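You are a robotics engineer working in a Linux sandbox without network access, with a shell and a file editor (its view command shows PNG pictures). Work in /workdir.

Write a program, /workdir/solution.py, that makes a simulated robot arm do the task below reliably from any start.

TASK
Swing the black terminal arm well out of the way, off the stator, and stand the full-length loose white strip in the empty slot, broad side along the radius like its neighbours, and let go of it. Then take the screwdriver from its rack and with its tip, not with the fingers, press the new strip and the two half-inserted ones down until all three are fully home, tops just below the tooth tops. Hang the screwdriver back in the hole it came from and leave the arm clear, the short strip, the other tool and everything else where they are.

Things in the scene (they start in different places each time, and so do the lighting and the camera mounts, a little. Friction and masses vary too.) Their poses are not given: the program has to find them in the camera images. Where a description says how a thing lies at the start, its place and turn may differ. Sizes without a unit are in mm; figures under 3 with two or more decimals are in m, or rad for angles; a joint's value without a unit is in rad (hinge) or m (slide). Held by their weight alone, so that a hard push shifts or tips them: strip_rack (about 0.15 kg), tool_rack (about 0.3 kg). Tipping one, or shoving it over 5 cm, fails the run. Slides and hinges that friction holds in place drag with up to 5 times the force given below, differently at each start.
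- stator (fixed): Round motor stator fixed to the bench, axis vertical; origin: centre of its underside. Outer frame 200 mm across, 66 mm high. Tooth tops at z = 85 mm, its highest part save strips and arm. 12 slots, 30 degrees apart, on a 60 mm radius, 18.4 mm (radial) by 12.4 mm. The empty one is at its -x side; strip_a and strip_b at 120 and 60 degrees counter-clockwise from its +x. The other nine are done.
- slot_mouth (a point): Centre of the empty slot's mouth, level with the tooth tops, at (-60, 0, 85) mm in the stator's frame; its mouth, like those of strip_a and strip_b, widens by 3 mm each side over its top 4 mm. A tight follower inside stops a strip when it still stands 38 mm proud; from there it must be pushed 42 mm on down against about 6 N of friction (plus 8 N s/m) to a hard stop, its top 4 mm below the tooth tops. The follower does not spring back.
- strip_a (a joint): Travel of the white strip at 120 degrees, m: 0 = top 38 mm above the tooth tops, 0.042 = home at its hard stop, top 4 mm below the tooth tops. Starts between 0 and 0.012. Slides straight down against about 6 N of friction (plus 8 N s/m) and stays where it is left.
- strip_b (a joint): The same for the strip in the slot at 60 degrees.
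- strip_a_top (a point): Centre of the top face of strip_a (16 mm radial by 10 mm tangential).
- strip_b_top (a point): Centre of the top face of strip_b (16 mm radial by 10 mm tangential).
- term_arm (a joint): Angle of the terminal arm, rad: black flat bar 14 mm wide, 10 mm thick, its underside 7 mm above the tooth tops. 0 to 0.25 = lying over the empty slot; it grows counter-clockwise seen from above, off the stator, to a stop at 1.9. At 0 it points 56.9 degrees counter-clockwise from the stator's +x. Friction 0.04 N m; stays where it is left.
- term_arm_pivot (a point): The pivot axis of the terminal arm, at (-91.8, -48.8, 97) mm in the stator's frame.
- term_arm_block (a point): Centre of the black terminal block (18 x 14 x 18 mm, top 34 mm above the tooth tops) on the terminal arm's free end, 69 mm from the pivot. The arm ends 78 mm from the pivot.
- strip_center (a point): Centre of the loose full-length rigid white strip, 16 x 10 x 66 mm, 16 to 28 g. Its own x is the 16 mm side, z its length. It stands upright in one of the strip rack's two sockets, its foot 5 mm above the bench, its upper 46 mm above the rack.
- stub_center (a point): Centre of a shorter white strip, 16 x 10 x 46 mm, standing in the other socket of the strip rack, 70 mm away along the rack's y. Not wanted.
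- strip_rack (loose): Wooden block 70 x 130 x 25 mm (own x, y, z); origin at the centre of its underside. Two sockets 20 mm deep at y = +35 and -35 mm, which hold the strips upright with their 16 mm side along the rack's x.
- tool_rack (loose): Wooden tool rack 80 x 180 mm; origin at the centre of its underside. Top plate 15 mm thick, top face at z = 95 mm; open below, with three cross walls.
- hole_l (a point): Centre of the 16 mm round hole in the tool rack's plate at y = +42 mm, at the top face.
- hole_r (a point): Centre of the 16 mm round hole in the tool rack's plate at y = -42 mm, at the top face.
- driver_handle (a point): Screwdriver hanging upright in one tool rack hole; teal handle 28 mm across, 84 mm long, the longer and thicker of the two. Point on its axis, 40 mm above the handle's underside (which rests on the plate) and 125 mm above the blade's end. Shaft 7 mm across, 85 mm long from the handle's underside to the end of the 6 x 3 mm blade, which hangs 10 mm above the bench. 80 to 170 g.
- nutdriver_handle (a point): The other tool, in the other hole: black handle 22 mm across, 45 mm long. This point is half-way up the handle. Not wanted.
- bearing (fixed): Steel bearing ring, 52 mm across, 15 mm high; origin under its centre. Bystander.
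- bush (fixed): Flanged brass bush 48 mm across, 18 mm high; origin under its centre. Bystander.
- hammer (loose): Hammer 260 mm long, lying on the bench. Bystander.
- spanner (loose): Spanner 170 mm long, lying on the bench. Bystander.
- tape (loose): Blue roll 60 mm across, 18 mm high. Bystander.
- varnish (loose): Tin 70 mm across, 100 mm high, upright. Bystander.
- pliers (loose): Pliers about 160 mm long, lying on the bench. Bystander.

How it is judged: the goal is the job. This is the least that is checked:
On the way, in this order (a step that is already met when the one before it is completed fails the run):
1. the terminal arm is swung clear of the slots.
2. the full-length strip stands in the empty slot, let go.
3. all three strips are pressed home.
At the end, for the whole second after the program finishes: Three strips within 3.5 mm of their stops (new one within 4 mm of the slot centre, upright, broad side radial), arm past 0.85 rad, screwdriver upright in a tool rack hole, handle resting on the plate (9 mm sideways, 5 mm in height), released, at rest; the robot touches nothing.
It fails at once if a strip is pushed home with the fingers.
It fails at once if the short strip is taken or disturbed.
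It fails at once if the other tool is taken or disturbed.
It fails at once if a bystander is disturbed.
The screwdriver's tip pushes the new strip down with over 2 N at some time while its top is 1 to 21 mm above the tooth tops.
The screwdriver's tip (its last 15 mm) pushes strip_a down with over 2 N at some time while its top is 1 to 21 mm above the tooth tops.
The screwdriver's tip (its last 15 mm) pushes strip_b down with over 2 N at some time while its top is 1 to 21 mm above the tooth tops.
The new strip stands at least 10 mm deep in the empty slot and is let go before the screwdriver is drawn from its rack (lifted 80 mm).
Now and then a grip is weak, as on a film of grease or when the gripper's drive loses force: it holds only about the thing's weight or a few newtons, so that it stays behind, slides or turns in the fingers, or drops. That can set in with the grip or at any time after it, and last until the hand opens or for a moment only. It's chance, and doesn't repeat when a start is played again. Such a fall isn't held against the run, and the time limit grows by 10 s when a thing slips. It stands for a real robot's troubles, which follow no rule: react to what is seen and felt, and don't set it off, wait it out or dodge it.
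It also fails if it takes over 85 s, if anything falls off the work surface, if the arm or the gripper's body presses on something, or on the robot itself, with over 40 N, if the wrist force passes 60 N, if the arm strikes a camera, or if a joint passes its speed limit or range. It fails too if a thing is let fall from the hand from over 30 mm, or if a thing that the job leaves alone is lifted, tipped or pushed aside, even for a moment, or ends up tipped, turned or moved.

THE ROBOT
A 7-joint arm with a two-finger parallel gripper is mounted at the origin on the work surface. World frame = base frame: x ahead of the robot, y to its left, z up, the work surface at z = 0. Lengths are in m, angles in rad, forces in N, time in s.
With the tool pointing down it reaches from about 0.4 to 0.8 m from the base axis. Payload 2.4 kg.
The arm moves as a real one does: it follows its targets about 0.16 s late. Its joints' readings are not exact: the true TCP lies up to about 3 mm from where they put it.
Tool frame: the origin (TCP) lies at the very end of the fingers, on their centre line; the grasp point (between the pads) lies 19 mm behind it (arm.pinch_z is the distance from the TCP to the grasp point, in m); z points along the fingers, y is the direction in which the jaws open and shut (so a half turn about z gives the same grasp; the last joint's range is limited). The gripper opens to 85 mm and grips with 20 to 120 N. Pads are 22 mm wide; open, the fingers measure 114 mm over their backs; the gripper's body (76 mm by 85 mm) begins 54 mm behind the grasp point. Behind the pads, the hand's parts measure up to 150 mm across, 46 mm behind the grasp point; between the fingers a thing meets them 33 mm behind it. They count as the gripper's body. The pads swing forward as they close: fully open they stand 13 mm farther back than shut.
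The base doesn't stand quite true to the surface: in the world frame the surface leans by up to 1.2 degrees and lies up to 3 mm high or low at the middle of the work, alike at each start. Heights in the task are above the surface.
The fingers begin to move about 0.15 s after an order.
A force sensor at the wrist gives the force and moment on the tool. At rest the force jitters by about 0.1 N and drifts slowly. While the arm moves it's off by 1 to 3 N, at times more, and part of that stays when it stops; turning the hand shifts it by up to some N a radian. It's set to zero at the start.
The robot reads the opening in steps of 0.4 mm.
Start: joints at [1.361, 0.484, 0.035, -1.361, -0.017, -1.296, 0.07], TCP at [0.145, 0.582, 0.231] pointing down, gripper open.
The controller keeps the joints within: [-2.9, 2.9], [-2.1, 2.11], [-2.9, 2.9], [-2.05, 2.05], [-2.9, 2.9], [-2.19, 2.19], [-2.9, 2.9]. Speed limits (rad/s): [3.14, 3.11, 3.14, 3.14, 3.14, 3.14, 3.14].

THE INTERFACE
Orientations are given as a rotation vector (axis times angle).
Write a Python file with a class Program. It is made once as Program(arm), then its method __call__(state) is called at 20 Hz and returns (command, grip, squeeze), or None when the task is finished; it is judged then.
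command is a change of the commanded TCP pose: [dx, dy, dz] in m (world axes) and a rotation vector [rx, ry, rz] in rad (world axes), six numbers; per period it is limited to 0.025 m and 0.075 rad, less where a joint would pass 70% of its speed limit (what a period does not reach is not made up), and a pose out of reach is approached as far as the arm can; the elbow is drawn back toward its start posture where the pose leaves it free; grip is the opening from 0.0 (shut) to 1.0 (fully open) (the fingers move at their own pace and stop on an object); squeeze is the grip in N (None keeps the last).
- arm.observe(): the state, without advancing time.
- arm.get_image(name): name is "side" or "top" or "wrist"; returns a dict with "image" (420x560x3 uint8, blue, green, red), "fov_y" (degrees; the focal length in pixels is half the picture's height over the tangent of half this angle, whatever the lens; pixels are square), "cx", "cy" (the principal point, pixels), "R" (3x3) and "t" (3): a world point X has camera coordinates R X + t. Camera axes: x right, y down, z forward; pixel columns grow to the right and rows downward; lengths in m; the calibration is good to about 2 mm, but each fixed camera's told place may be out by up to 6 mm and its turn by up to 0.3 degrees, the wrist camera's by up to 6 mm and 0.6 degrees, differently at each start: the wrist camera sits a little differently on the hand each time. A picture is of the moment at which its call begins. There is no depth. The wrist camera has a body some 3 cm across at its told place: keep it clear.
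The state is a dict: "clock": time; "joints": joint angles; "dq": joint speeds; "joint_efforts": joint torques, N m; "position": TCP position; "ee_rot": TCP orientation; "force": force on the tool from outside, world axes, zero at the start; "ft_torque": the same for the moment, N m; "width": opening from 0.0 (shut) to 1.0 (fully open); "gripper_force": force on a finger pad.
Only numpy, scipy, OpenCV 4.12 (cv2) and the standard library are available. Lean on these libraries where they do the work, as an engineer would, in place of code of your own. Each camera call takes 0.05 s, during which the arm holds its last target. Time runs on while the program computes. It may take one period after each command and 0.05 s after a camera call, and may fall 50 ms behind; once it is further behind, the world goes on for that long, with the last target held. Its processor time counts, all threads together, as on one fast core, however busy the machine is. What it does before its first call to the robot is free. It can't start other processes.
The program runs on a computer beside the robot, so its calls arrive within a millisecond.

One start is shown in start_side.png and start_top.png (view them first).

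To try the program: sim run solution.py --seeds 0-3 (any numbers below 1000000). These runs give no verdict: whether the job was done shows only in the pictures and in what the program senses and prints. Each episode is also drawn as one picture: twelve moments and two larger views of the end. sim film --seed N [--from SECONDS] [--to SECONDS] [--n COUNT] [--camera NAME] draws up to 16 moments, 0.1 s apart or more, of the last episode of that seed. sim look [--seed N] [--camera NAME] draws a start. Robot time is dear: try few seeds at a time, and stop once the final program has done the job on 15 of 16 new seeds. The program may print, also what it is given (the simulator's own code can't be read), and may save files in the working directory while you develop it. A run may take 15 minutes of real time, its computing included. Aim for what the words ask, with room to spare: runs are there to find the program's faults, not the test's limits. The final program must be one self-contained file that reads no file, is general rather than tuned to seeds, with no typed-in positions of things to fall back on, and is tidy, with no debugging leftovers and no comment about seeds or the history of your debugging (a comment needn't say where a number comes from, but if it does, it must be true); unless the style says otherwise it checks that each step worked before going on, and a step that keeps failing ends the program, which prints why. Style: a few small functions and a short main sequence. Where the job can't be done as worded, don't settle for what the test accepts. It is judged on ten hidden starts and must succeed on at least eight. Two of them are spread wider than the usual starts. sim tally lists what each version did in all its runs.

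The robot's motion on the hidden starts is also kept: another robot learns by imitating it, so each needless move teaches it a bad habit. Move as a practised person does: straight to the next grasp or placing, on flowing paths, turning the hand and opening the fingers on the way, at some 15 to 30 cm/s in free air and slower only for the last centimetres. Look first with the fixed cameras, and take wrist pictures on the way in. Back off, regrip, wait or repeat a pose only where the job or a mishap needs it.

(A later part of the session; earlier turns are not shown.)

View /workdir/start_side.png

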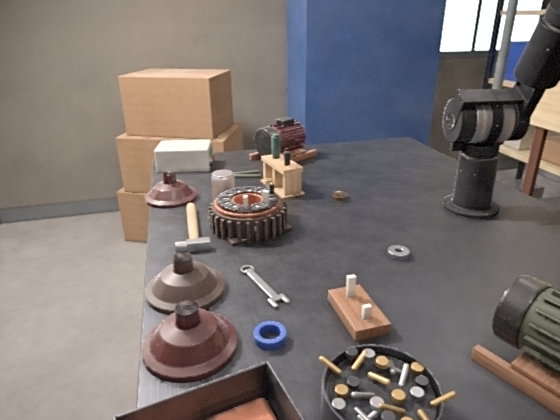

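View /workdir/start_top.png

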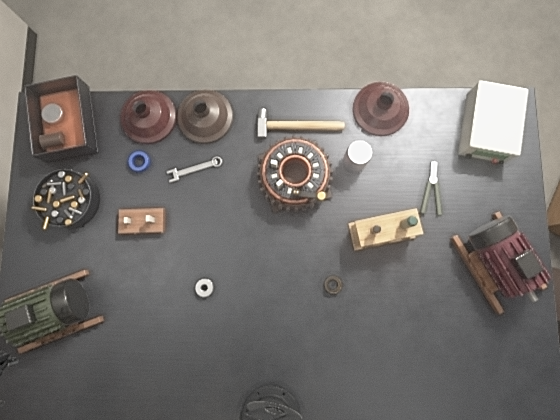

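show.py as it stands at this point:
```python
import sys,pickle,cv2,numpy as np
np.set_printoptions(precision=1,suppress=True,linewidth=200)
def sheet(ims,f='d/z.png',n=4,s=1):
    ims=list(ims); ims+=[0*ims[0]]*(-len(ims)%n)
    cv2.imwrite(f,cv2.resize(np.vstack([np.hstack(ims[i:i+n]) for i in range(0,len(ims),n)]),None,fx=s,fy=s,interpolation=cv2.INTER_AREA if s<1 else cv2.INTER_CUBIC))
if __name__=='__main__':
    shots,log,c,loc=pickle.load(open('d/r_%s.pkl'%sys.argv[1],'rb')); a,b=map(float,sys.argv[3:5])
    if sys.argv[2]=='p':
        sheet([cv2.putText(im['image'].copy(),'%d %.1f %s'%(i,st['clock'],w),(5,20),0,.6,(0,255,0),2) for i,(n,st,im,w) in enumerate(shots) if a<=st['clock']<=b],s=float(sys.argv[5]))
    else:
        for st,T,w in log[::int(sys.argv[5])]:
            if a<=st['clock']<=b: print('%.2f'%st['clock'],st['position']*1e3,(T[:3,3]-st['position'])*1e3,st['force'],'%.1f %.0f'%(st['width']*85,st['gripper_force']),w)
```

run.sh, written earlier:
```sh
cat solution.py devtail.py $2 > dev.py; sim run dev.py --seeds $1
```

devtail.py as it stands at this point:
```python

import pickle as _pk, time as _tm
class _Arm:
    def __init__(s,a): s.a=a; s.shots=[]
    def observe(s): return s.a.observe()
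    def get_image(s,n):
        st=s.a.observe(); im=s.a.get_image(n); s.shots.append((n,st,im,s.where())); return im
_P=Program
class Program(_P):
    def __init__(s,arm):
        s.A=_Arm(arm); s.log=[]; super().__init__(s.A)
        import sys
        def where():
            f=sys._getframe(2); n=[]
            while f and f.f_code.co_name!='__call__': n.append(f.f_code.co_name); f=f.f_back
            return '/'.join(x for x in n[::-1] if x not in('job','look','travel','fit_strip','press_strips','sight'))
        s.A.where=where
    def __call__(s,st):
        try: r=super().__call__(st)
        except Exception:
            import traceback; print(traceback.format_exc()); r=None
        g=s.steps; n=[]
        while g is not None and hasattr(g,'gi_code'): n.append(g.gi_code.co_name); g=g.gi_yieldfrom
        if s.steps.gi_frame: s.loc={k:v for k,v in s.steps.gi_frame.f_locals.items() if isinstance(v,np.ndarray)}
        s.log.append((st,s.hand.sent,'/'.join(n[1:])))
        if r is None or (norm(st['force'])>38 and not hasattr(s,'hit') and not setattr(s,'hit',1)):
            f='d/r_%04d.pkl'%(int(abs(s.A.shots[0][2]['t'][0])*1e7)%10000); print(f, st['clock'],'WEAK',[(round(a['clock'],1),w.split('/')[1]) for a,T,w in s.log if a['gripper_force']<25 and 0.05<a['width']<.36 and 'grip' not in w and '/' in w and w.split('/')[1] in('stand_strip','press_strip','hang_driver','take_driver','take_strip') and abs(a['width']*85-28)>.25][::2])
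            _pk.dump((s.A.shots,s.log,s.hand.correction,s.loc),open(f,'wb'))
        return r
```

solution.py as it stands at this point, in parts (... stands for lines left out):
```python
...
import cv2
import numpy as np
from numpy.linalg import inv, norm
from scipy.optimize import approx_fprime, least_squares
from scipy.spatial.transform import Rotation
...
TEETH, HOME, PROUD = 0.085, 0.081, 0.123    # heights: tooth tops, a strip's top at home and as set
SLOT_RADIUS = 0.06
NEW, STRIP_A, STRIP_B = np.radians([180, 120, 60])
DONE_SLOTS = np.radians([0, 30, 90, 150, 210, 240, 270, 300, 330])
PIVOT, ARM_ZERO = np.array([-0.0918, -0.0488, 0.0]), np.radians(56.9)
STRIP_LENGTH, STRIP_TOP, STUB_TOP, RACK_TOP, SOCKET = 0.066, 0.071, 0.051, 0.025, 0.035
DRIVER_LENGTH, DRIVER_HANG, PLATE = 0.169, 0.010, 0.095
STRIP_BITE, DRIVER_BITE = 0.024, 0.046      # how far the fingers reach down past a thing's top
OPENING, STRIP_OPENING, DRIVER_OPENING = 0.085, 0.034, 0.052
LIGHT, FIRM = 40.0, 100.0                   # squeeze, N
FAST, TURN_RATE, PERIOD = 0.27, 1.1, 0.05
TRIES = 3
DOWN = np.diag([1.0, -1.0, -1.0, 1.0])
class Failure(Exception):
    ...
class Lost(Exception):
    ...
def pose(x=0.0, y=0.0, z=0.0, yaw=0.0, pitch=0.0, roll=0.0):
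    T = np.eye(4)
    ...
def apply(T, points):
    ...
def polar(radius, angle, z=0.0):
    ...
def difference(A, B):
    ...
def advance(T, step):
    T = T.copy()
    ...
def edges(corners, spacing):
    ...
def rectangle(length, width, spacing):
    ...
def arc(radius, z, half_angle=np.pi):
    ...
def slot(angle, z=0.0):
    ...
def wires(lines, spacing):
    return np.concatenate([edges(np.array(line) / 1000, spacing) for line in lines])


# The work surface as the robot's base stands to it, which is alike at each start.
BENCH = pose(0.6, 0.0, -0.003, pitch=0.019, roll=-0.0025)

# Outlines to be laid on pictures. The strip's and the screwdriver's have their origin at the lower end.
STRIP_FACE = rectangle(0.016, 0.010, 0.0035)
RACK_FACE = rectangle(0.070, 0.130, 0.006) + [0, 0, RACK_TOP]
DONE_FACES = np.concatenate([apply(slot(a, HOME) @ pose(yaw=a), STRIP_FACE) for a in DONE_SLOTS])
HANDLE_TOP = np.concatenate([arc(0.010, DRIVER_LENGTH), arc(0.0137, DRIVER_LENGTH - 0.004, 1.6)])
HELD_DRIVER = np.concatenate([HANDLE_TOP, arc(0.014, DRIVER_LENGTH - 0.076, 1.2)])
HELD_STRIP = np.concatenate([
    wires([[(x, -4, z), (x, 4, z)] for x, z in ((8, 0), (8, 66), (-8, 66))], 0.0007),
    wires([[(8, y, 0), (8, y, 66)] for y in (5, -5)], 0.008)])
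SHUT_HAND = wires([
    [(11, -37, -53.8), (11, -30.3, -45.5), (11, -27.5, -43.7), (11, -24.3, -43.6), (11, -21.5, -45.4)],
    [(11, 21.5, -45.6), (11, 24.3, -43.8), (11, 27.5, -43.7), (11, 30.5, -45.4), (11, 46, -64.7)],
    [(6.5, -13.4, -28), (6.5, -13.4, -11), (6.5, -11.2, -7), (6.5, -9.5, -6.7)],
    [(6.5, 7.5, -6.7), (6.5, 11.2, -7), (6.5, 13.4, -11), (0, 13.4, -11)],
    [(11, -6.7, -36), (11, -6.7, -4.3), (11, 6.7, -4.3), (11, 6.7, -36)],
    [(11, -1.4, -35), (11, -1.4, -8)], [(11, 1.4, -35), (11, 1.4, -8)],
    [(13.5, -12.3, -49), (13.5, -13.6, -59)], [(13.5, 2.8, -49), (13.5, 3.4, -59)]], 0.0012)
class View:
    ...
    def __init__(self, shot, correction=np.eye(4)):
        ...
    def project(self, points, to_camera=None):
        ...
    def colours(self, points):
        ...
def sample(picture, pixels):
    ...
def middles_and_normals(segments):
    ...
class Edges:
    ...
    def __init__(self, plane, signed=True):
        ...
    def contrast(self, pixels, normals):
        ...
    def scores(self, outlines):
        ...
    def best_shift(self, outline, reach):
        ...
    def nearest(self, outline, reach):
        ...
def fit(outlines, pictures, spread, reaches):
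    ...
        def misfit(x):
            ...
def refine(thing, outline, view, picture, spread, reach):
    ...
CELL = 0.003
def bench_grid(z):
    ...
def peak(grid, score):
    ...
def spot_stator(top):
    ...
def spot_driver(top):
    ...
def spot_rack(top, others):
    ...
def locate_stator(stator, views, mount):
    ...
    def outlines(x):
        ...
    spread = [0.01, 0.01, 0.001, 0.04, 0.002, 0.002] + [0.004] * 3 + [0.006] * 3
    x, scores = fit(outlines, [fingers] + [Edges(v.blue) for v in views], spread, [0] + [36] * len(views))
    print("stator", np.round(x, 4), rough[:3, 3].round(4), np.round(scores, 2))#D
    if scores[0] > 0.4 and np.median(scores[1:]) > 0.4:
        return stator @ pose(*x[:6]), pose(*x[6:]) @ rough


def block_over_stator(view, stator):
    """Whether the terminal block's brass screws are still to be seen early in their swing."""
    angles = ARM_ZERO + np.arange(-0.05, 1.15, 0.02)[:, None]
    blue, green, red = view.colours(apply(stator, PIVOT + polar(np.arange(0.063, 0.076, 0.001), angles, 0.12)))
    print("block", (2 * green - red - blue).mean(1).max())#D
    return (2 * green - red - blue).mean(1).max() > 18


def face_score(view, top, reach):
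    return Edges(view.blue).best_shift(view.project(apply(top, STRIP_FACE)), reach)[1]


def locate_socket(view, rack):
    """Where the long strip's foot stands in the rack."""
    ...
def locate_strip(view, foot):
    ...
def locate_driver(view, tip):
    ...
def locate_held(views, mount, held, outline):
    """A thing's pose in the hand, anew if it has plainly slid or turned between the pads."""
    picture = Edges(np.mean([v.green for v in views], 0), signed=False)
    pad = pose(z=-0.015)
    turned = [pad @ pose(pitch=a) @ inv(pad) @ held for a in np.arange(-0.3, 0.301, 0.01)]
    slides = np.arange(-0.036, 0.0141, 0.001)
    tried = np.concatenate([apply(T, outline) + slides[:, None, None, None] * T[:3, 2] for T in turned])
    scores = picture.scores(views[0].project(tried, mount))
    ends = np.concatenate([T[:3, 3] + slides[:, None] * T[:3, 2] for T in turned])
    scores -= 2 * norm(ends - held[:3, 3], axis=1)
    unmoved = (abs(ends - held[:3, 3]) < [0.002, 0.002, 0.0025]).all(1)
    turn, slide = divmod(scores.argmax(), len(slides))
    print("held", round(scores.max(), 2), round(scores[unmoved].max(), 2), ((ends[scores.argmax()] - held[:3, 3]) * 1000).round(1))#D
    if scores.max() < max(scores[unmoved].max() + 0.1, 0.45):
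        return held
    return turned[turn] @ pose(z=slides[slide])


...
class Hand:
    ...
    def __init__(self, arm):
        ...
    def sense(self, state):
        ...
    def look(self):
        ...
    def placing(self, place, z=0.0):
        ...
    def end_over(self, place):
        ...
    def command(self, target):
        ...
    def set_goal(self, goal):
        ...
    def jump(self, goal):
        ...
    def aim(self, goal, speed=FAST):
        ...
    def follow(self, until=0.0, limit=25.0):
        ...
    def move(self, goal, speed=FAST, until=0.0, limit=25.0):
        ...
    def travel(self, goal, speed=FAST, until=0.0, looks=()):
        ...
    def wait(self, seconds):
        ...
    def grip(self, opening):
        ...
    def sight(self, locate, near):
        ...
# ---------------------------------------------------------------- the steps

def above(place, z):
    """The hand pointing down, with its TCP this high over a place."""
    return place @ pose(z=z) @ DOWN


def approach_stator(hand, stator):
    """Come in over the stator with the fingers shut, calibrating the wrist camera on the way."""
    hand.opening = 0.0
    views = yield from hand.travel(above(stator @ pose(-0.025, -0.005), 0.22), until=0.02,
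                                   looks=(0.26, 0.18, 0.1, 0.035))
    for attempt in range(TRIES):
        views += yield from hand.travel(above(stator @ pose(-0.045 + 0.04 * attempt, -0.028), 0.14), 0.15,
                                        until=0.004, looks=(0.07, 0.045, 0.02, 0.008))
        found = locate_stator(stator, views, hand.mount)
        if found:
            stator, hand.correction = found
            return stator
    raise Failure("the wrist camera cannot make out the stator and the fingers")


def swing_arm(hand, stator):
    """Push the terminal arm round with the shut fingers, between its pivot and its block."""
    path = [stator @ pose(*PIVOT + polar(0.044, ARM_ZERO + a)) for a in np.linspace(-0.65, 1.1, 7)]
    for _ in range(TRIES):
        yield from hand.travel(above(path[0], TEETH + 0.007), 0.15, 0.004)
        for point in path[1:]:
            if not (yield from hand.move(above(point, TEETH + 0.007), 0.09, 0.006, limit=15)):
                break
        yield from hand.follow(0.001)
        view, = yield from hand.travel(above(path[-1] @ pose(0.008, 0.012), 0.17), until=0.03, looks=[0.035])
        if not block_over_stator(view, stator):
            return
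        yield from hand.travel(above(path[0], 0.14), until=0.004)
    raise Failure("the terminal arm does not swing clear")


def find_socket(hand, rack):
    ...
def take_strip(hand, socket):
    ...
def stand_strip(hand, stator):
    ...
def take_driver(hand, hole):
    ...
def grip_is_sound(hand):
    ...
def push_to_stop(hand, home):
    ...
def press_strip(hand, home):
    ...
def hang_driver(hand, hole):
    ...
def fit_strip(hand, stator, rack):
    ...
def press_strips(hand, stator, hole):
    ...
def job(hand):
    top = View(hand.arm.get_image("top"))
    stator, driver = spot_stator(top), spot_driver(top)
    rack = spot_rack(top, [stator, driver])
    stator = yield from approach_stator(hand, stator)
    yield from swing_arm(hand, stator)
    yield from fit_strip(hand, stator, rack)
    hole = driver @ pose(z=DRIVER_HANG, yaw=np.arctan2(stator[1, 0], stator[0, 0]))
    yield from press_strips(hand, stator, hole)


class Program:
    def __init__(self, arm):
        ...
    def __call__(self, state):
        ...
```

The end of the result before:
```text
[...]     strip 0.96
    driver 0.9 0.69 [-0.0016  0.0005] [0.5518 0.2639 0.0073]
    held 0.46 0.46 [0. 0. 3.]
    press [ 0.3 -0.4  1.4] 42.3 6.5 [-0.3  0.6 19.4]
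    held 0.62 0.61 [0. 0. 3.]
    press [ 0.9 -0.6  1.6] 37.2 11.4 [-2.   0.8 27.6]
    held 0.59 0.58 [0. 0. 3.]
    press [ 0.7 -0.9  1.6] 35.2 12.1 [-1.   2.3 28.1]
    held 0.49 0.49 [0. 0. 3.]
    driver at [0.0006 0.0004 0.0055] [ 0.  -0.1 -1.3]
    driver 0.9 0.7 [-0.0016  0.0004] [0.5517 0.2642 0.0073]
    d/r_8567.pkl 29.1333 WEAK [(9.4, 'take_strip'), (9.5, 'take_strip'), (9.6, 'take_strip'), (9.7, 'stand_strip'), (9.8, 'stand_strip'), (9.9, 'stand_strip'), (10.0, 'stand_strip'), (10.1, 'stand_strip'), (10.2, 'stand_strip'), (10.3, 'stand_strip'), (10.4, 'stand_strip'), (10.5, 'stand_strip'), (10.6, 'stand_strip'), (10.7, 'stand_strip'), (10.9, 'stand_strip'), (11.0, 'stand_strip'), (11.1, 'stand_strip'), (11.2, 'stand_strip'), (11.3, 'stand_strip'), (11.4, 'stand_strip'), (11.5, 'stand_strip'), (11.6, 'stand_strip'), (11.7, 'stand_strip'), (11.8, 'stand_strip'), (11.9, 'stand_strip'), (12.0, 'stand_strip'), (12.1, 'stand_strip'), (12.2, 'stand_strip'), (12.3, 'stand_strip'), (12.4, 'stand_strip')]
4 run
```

```bash
cd /workdir; python3 - <<'E'
s=open('solution.py').read()
a=s.index('def block_over_stator'); b=s.index('def face_score')
s=s[:a]+'''def arm_angle(view, stator):
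    """The terminal arm's angle, from the two long edges of its bar."""
    angles = np.arange(0, 1.9, 0.015)
    bars = [apply(stator @ pose(*PIVOT, ARM_ZERO + angle), ARM_BAR) for angle in angles]
    scores = Edges(view.blue, signed=False).scores(view.project(bars))
    print("bar", angles[scores.argmax()].round(2), scores.max().round(2), scores[angles < 1.2].max().round(2))#D
    return angles[scores.argmax()]


'''+s[b:]
s=s.replace("if not block_over_stator(view, stator):","if arm_angle(view, stator) > 1.2:")
s=s.replace("SHUT_HAND = wires","ARM_BAR = wires([[(14, y, 102), (54, y, 102)] for y in (7, -7)], 0.0015)\nSHUT_HAND = wires")
s=s.replace("[0.002, 0.002, 0.0025]","[0.002, 0.002, 0.0035]")
open('solution.py','w').write(s)
E
cat > t8.py <<'E'
from solution import *
import pickle,glob
for f in sorted(glob.glob('d/r_*.pkl')):
    shots,log,c,loc=pickle.load(open(f,'rb'))
    W=lambda n:[View(x[2],c) for x in shots if x[3]==n]
    arm_angle(W('approach_stator')[4],loc['stator']);arm_angle(W('swing_arm')[0],loc['stator'])
E
python3 t8.py | tr '\n' '|'; python3 show.py 8567 l 9 13 6;  python3 show.py 7878 l 10.5 11.1 1; ls pics | grep _14; python3 show.py 8567 p 4 40 .6
```

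View /workdir/d/z.png

```text
bar 0.15 0.61 0.61|bar 1.56 0.72 0.56|bar 0.1 0.95 0.95|bar 1.56 0.62 0.49|bar 0.06 0.89 0.89|bar 1.58 0.65 0.54|bar 0.04 0.81 0.81|bar 1.58 0.5 0.43|bar 0.16 0.72 0.72|bar 0.57 0.35 0.35|bar 0.1 0.84 0.84|bar 1.56 0.62 0.41|9.28 [ 520.8 -226.5   46.4] [-0.3 -0.2  1.6] [-0.8  1.   5.8] 9.2 42 fit_strip/take_strip/travel/follow
9.58 [ 518.5 -225.5   59.3] [ 3.1 -1.1 47.5] [-0.8  0.1 -1.6] 9.6 12 fit_strip/take_strip/travel/follow
9.88 [ 522.  -225.8  133.2] [ 6.1 10.9 42.1] [-0.9  0.2 -0.9] 9.6 12 fit_strip/stand_strip/travel/follow
10.18 [ 537.2 -196.3  180.2] [21.9 50.2  1.2] [-0.5 -0.2 -0.4] 9.6 12 fit_strip/stand_strip/travel/follow
10.48 [ 569.8 -123.1  183.3] [22.7 51.1 -1.4] [-0.2 -0.  -0.6] 9.6 12 fit_strip/stand_strip/travel/follow
10.83 [608.2 -38.  183.7] [12.5 28.7 -1.8] [ 1.3  1.7 -0. ] 9.6 12 fit_strip/stand_strip/travel/follow
11.18 [623.2  -4.9 174.1] [ -0.7   0.9 -21.7] [-0.   0.   0.4] 9.6 12 fit_strip/stand_strip/move/follow
11.48 [622.2  -3.7 143.9] [ -0.1  -0.4 -14. ] [-0.2  0.  -0.5] 9.6 12 fit_strip/stand_strip/move/follow
11.78 [622.2  -3.9 127.4] [-0.4 -0.2 -8.1] [ 0.  -0.  -0.2] 9.6 12 fit_strip/stand_strip/move/follow
12.08 [622.   -3.9 115.8] [-0.4 -0.2 -8.5] [-0.1 -0.1 -0.3] 9.6 12 fit_strip/stand_strip/move/follow
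12.38 [621.7  -3.9 103.7] [-0.3 -0.2 -7.1] [-0.2  0.4 -0.3] 9.6 12 fit_strip/stand_strip/move/follow
12.68 [621.5  -3.9  96.8] [-0.1 -0.3 -0.5] [ 0.3 -0.  -0.1] 15.5 0 fit_strip/stand_strip/grip/wait
12.98 [621.3  -3.8  96.8] [ 0.5 -0.3 21.6] [ 0.2  0.5 -0.2] 27.9 0 fit_strip/stand_strip/travel/follow
10.50 [ 493.9 -327.   167.6] [17.8 37.9 14.9] [-1.  -0.7  0.7] 9.2 41 fit_strip/stand_strip/travel/follow
10.55 [ 497.4 -320.7  174.4] [20.3 44.2  8.2] [-0.2 -0.8  1.2] 9.2 41 fit_strip/stand_strip/travel/follow
10.60 [ 501.6 -312.3  178.8] [22.1 48.2  3.9] [-0.8 -0.8  0.8] 9.2 41 fit_strip/stand_strip/travel/follow
10.65 [ 506.5 -301.8  181.2] [23.1 50.3  1.7] [-1.2 -0.1 -0. ] 9.2 41 fit_strip/stand_strip/travel/follow
10.70 [ 512.2 -290.3  182.5] [23.4 51.2  0.5] [-0.3 -0.3  0.4] 9.6 13 fit_strip/stand_strip/travel/follow
10.75 [ 518.2 -278.1  183.2] [23.4 51.6 -0.1] [-0.  -1.2 -0.1] 10.0 3 fit_strip/stand_strip/travel/follow
10.80 [ 524.1 -265.6  183.5] [23.4 51.6 -0.2] [ 0.4 -0.5  0.1] 10.0 2 fit_strip/stand_strip/travel/follow
10.85 [ 529.7 -252.8  183.6] [23.7 51.3 -0.2] [ 0.2 -0.  -0.6] 8.8 45 fit_strip/stand_strip/travel/follow
10.90 [ 535.4 -240.1  183.9] [24.  51.1 -0.4] [-0.7  0.8 -0.5] 8.8 45 fit_strip/stand_strip/travel/follow
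10.95 [ 541.3 -227.5  184.5] [24.  51.  -0.8] [-0.2  1.2  0.2] 8.8 45 fit_strip/stand_strip/travel/follow
11.00 [ 547.3 -215.   184.8] [23.9 51.  -1. ] [0.8 0.2 0.5] 8.8 45 fit_strip/stand_strip/travel/follow
11.05 [ 553.3 -202.5  185.1] [23.8 51.1 -1.2] [ 0.7 -0.3 -0.3] 8.8 45 fit_strip/stand_strip/travel/follow
11.10 [ 559.3 -189.9  185.3] [23.7 50.7 -1.2] [-0.1 -0.3 -0.4] 8.8 45 fit_strip/stand_strip/travel/follow
film_27_14.png
```

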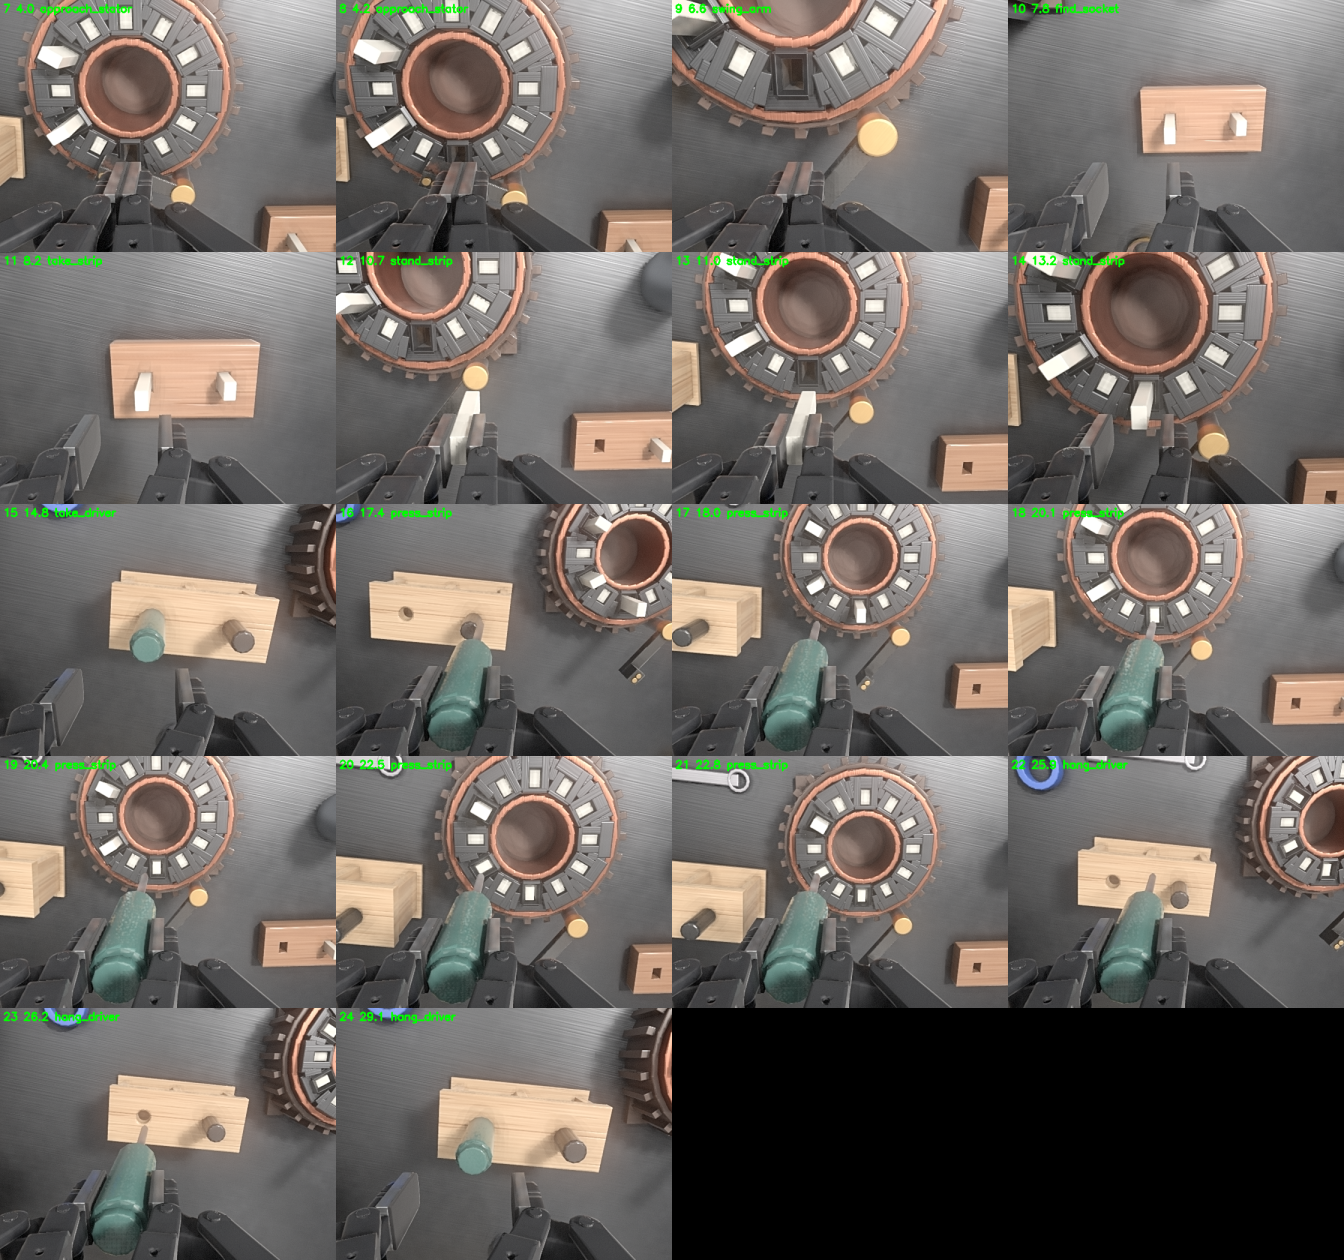

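```bash
cd /workdir; cat > t8.py <<'E'
from solution import *
import pickle,glob,itertools
D=[]
for f in sorted(glob.glob('d/r_*.pkl')):
    shots,log,c,loc=pickle.load(open(f,'rb'))
    W=lambda n:[View(x[2],c) for x in shots if x[3]==n]
    D.append((W('approach_stator')[3],W('swing_arm')[0],loc['stator']))
def sc(v,s,o): return Edges(v.red).scores(v.project([apply(s@pose(*PIVOT,ARM_ZERO+a),o) for a in np.arange(0,1.2,.01)])).max()
R=[]
for d,r,z in itertools.product((.0035,.004,.0045,.005),(.0025,.003,.0035),(.119,.121,.123)):
    o=np.concatenate([arc(r,z)+[.069+k*d,0,0] for k in (1,-1)])
    p=[sc(a,s,o) for a,b,s in D]; R.append((np.mean(p),d,r,z,np.round(p,2),np.round([sc(b,s,o) for a,b,s in D],2)))
for r in sorted(R,key=lambda r:-r[0])[:4]: print(r)
E
python3 t8.py
```

```text
(np.float32(0.92250353), 0.004, 0.003, 0.119, array([0.99, 0.97, 0.75, 0.88, 1.  , 0.95], dtype=float32), array([0.33, 0.31, 0.41, 0.32, 0.34, 0.25], dtype=float32))
(np.float32(0.91602916), 0.0035, 0.003, 0.119, array([1.  , 0.98, 0.7 , 0.89, 1.  , 0.93], dtype=float32), array([0.34, 0.26, 0.39, 0.33, 0.3 , 0.26], dtype=float32))
(np.float32(0.8774912), 0.0035, 0.003, 0.121, array([0.92, 0.89, 0.79, 0.81, 0.97, 0.89], dtype=float32), array([0.27, 0.24, 0.39, 0.29, 0.33, 0.23], dtype=float32))
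(np.float32(0.86946994), 0.004, 0.003, 0.121, array([0.85, 0.87, 0.84, 0.82, 0.97, 0.87], dtype=float32), array([0.32, 0.21, 0.43, 0.31, 0.32, 0.26], dtype=float32))
```

```bash
cd /workdir; python3 - <<'E'
s=open('solution.py').read()
a=s.index('def arm_angle'); b=s.index('def face_score')
s=s[:a]+'''def block_over_stator(view, stator):
    """Whether the terminal block's two brass screws are still to be seen early in their swing."""
    screws = [apply(stator @ pose(*PIVOT, ARM_ZERO + angle), BLOCK_SCREWS) for angle in np.arange(0, 1.2, 0.01)]
    print("block", Edges(view.red).scores(view.project(screws)).max().round(2))#D
    return Edges(view.red).scores(view.project(screws)).max() > 0.62


'''+s[b:]
s=s.replace("if arm_angle(view, stator) > 1.2:","if not block_over_stator(view, stator):")
s=s.replace("ARM_BAR = wires([[(14, y, 102), (54, y, 102)] for y in (7, -7)], 0.0015)","BLOCK_SCREWS = np.concatenate([arc(0.003, 0.1195) + [x, 0, 0] for x in (0.065, 0.073)])")
open('solution.py','w').write(s)
d=open('devtail.py').read()
a=d.index("print(f, st['clock'],'WEAK'"); b=d.index('\n',a)
d=d[:a]+"print(f, st['clock'],'WEAK',s.weak[:2],s.weak[2:][-1:],len(s.weak))"+d[b:]
d=d.replace("s.log=[];","s.log=[]; s.weak=[];").replace("        s.log.append(","        if s.hand.held is not None and st['gripper_force']<28: s.weak.append((round(st['clock'],1),round(st['gripper_force']),n[2:3]))\n        s.log.append(")
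open('devtail.py','w').write(d)
E
cat > brief.py <<'E'
import sys,re
for l in sys.stdin:
    l=l.strip()
    if 'drawn' in l or l.startswith('printed'): continue
    if l.startswith('seed'): print('\n'+l[:70],end=' ');continue
    if l.startswith('peaks'): l=l[l.index('{'):]
    if l.startswith('stator'): continue
    if re.match(r'-?0\.',l): l='st'+l[l.rindex('['):][:5]
    l=re.sub(r'^(driver [\d.]+ [\d.]+).*',r'\1',l); l=re.sub(r'^(\w+ at) \[\s*\S+\s+\S+\s+(\S+?)\s*\]',r'\1 \2',l)
    l=re.sub(r'^press \[\s*\S+\s+\S+\s+(\S+?)\s*\] (\S+) (\S+) .*',r'P \1 \2 \3',l)
    print(re.sub(' +',' ',l.replace('held','h')),end='|')
print()
E
sh run.sh 15-26 | tee d/o1.txt | python3 brief.py
```

```text

seed 15: ran (10.3 s, 0.25 s of it while the program computed) {'wrist_N': 5.71, 'joint_speed': 0.27}|st[0.68|block 0.26|rack 0.73 [0.66 1.5 ]|strip 0.21|strip 0.22|strip 0.21|Stopped: the strip is no longer in its socket|d/r_5493.pkl 9.0 WEAK [] [] 0|
seed 16: ran (31.82 s, 0.28 s of it while the program computed) {'wrist_N': 27.36, 'joint_speed': 0.31}|st[0.75|block 0.31|rack 0.83 [1.99 0.59]|strip 0.86|h 0.72 0.72 [-0.6 0. 1. ]|strip at 0.0055 [-0.1 0.2 -0.3]|strip 0.77|driver 0.92 0.68|h 0.48 0.48 [0. 0. 2.]|P 0. 41.4 6.2|h 0.32 0.32 [0. 0. 3.]|P 0.4 30.6 12.2|h 0.37 0.37 [1.4 0. 1. ]|P 0.2 30.7 12.2|h 0.59 0.59 [0. 0. 2.]|driver at 0.0054 [-0.7 0.1 -1.4]|driver 0.92 0.68|d/r_4573.pkl 30.475 WEAK [] [] 0|
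seed 17: ran (39.91 s, 0.26 s of it while the program computed) {'wrist_N': 20.02, 'joint_speed': 0.23}|st[0.91|block 0.34|rack 0.83 [2. 0.02]|strip 0.99|h 0.77 0.77 [1.8 0. 2. ]|strip at 0.0055 [-0. -0.5 -0.1]|strip 0.73|driver 0.94 0.87|h 0.67 0.67 [0. 0. 1.]|P -0.3 41.6 6.4|h 0.71 0.71 [0. 0. 1.]|P 0.1 31.2 8.7|h 0.72 0.72 [0. 0. 1.]|h 0.6 0.6 [0. 0. 1.]|driver at 0.0055 [ 0.5 0.2 -0.8]|driver 0.87 0.84|Gripping the screwdriver afresh.|driver 0.94 0.84|h 0.53 0.53 [0. 0. 1.]|P 0.5 41.1 9.7|h 0.57 0.57 [0. 0. 1.]|driver at 0.0054 [ 0.2 0.2 -0.7]|driver 0.89 0.85|d/r_1891.pkl 38.5583 WEAK [(8.9, 20, ['take_strip']), (8.9, 17, ['take_strip'])] [(26.6, 19, ['hang_driver'])] 129|
seed 18: ran (32.37 s, 0.23 s of it while the program computed) {'wrist_N': 29.24, 'joint_speed': 0.26}|st[0.89|block 0.26|rack 0.82 [0.79 1.99]|strip 0.9|h 0.76 0.76 [ 0. 0. -0.]|strip at 0.0055 [-0. -0. -0.7]|strip 0.97|driver 0.83 0.71|h 0.66 0.66 [0. 0. 2.]|P 0.6 40.7 5.9|h 0.75 0.75 [1.4 0. 2. ]|P 0.6 30.5 12.0|h 0.7 0.7 [0. 0. 2.]|P 0.6 41.0 12.2|h 0.75 0.75 [0. 0. 2.]|driver at 0.0055 [ 0.7 -0.2 -2. ]|driver 0.8 0.71|d/r_3658.pkl 31.025 WEAK [(9.5, 25, ['take_strip']), (9.5, 20, ['take_strip'])] [(12.9, 19, ['stand_strip'])] 67|
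seed 19: ran (31.86 s, 0.26 s of it while the program computed) {'wrist_N': 30.53, 'joint_speed': 0.22}|st[0.83|block 0.32|rack 0.83 [0.62 1.92]|strip 0.87|h 0.71 0.71 [-1.1 0. -0. ]|strip at 0.0056 [ 2.3 -0.2 -0.2]|strip 0.66|driver 0.89 0.71|h 0.42 0.42 [0. 0. 2.]|P 0.8 40.6 6.1|h 0.45 0.45 [0. 0. 1.]|P 0.9 32.9 12.2|h 0.43 0.43 [0. 0. 2.]|P 1. 35.0 12.4|h 0.54 0.54 [-1.4 0. 3. ]|driver at 0.0055 [ 0.2 0.1 -2. ]|driver 0.86 0.58|d/r_5810.pkl 30.5083 WEAK [] [] 0|
seed 20: ran (30.54 s, 0.24 s of it while the program computed) {'wrist_N': 25.1, 'joint_speed': 0.3}|st[0.84|block 0.24|rack 0.79 [1.99 0.73]|strip 1.0|h 0.79 0.79 [-0.6 0. -0. ]|strip at 0.0055 [ 0.2 -0.4 -0.4]|strip 0.62|driver 0.88 0.72|h 0.5 0.28 [ 1.5 0. 13. ]|P -0.4 42.0 5.6|h 0.5 0.5 [ 0. 0. -0.]|P -0.3 41.5 12.0|h 0.46 0.46 [ 0. 0. -0.]|P -0.3 31.7 12.2|h 0.58 0.58 [ 0. 0. -0.]|driver at 0.0054 [ 0.9 -0.5 -1.7]|driver 0.84 0.68|d/r_8600.pkl 29.1917 WEAK [(16.6, 19, ['take_driver']), (16.7, 13, ['take_driver'])] [(16.8, 10, ['take_driver'])] 4|
seed 21: ran (35.18 s, 0.23 s of it while the program computed) {'wrist_N': 23.7, 'joint_speed': 0.48}|st[0.73|block 0.26|rack 0.71 [1.94 0.64]|strip 0.97|h 0.76 0.76 [-0.6 0. 1. ]|strip at 0.0055 [ 0.3 -0.3 -0.1]|strip 0.92|driver 0.85 0.66|The screwdriver slipped out of the fingers.|driver 0.87 0.68|h 0.6 0.51 [1.4 0. 5. ]|P -0.3 41.6 6.0|h 0.61 0.56 [4.2 0. 1.9]|P -0.3 31.5 12.5|h 0.56 0.51 [1.4 0. 5. ]|P -0.1 33.5 7.3|h 0.57 0.5 [2.8 0. 2. ]|driver at 0.0055 [ 0.1 -0.3 -0.6]|driver 0.89 0.65|d/r_0435.pkl 33.825 WEAK [(17.1, 13, ['take_driver']), (17.1, 4, ['take_driver'])] [(17.5, 0, ['take_driver'])] 9|
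seed 22: ran (32.47 s, 0.17 s of it while the program computed) {'wrist_N': 37.76, 'joint_speed': 0.28}|st[0.75|block 0.34|rack 0.84 [0.82 1.89]|strip 0.91|h 0.67 0.67 [ 0.5 0. -4. ]|strip at 0.0055 [-0.2 -0.1 -0.5]|strip 0.86|driver 0.9 0.68|h 0.59 0.59 [0. 0. 2.]|P 0.6 40.8 6.1|h 0.66 0.66 [0. 0. 2.]|P 3. 38.9 12.4|d/r_0288.pkl 23.875 WEAK [(22.0, 12, ['press_strip'])] [] 1|h 0.64 0.4 [0. 0. 5.]|P -1.6 32.5 10.7|h 0.69 0.69 [ 0. 0. -0.]|driver at 0.0055 [-0.3 -0.1 -1.1]|driver 0.91 0.7|d/r_0288.pkl 31.125 WEAK [(22.0, 12, ['press_strip'])] [] 1|
seed 23: ran (32.42 s, 0.23 s of it while the program computed) {'wrist_N': 26.92, 'joint_speed': 0.27}|st[0.86|block 0.29|rack 0.84 [0.72 1.71]|strip 0.83|h 0.78 0.69 [-0.6 0. 4. ]|strip at 0.0055 [-0.5 -0.4 -0.3]|strip 0.95|driver 0.92 0.63|h 0.61 0.56 [0. 0. 4.]|P 0.4 40.9 6.5|h 0.65 0.61 [0. 0. 4.]|P 0.5 38.3 9.8|h 0.58 0.57 [0. 0. 4.]|P 0.3 36.6 11.9|h 0.6 0.57 [0. 0. 4.]|driver at 0.0055 [-0.3 -0.2 -1.5]|driver 0.92 0.61|d/r_8777.pkl 31.075 WEAK [(9.8, 13, ['take_strip']), (9.9, 2, ['take_strip'])] [] 2|
seed 24: ran (29.96 s, 0.21 s of it while the program computed) {'wrist_N': 27.69, 'joint_speed': 0.24}|st[0.76|block 0.34|rack 0.89 [1.78 0.71]|strip 0.98|h 0.73 0.73 [ 0.5 0. -3. ]|strip at 0.0055 [ 0.4 0.1 -0.4]|strip 0.92|driver 0.96 0.72|h 0.63 0.63 [-1.4 0. 1. ]|P 0. 41.4 6.1|h 0.59 0.59 [0. 0. 1.]|P 0.4 31.3 12.3|h 0.62 0.62 [-1.4 0. 1. ]|P 0.2 34.0 12.4|h 0.65 0.65 [-1.4 0. 1. ]|driver at 0.0054 [-0.1 0.3 -1.1]|driver 0.94 0.71|d/r_9925.pkl 28.6083 WEAK [] [] 0|
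seed 25: ran (31.89 s, 0.24 s of it while the program computed) {'wrist_N': 20.25, 'joint_speed': 0.29}|st[0.75|block 0.3|rack 0.81 [1.63 0.21]|strip 0.84|h 0.65 0.65 [ 0. 0. -1.]|strip at 0.0055 [-0.2 0. -0.4]|strip 0.89|driver 0.91 0.68|h 0.51 0.51 [1.4 0. 1. ]|P -0.6 41.8 5.6|h 0.61 0.61 [0. 0. 3.]|P -0.6 39.7 12.0|h 0.61 0.61 [0. 0. 3.]|P -0.6 34.7 10.6|h 0.5 0.5 [1.4 0. 1. ]|driver at 0.0055 [-0. -0.3 -1.1]|driver 0.85 0.64|d/r_9890.pkl 30.5417 WEAK [] [] 0|
seed 26: ran (30.27 s, 0.23 s of it while the program computed) {'wrist_N': 28.96, 'joint_speed': 0.24}|st[0.93|block 0.3|rack 0.76 [0.26 1.74]|strip 0.96|h 0.66 0.61 [ 6.3 0. -0.3]|strip at 0.0055 [ 1.2 0.8 -0.3]|strip 0.8|driver 0.89 0.85|h 0.62 0.62 [-1.4 0. -0. ]|P 0.8 40.6 6.9|h 0.62 0.62 [-1.4 0. -0. ]|P 0.8 38.4 12.4|h 0.61 0.61 [-1.4 0. -0. ]|P 0.8 38.3 11.8|h 0.6 0.6 [-1.4 0. -0. ]|driver at 0.0054 [-0.1 -0.1 -1.3]|driver 0.8 0.81|d/r_2880.pkl 28.925 WEAK [] [] 0|12 run|
```

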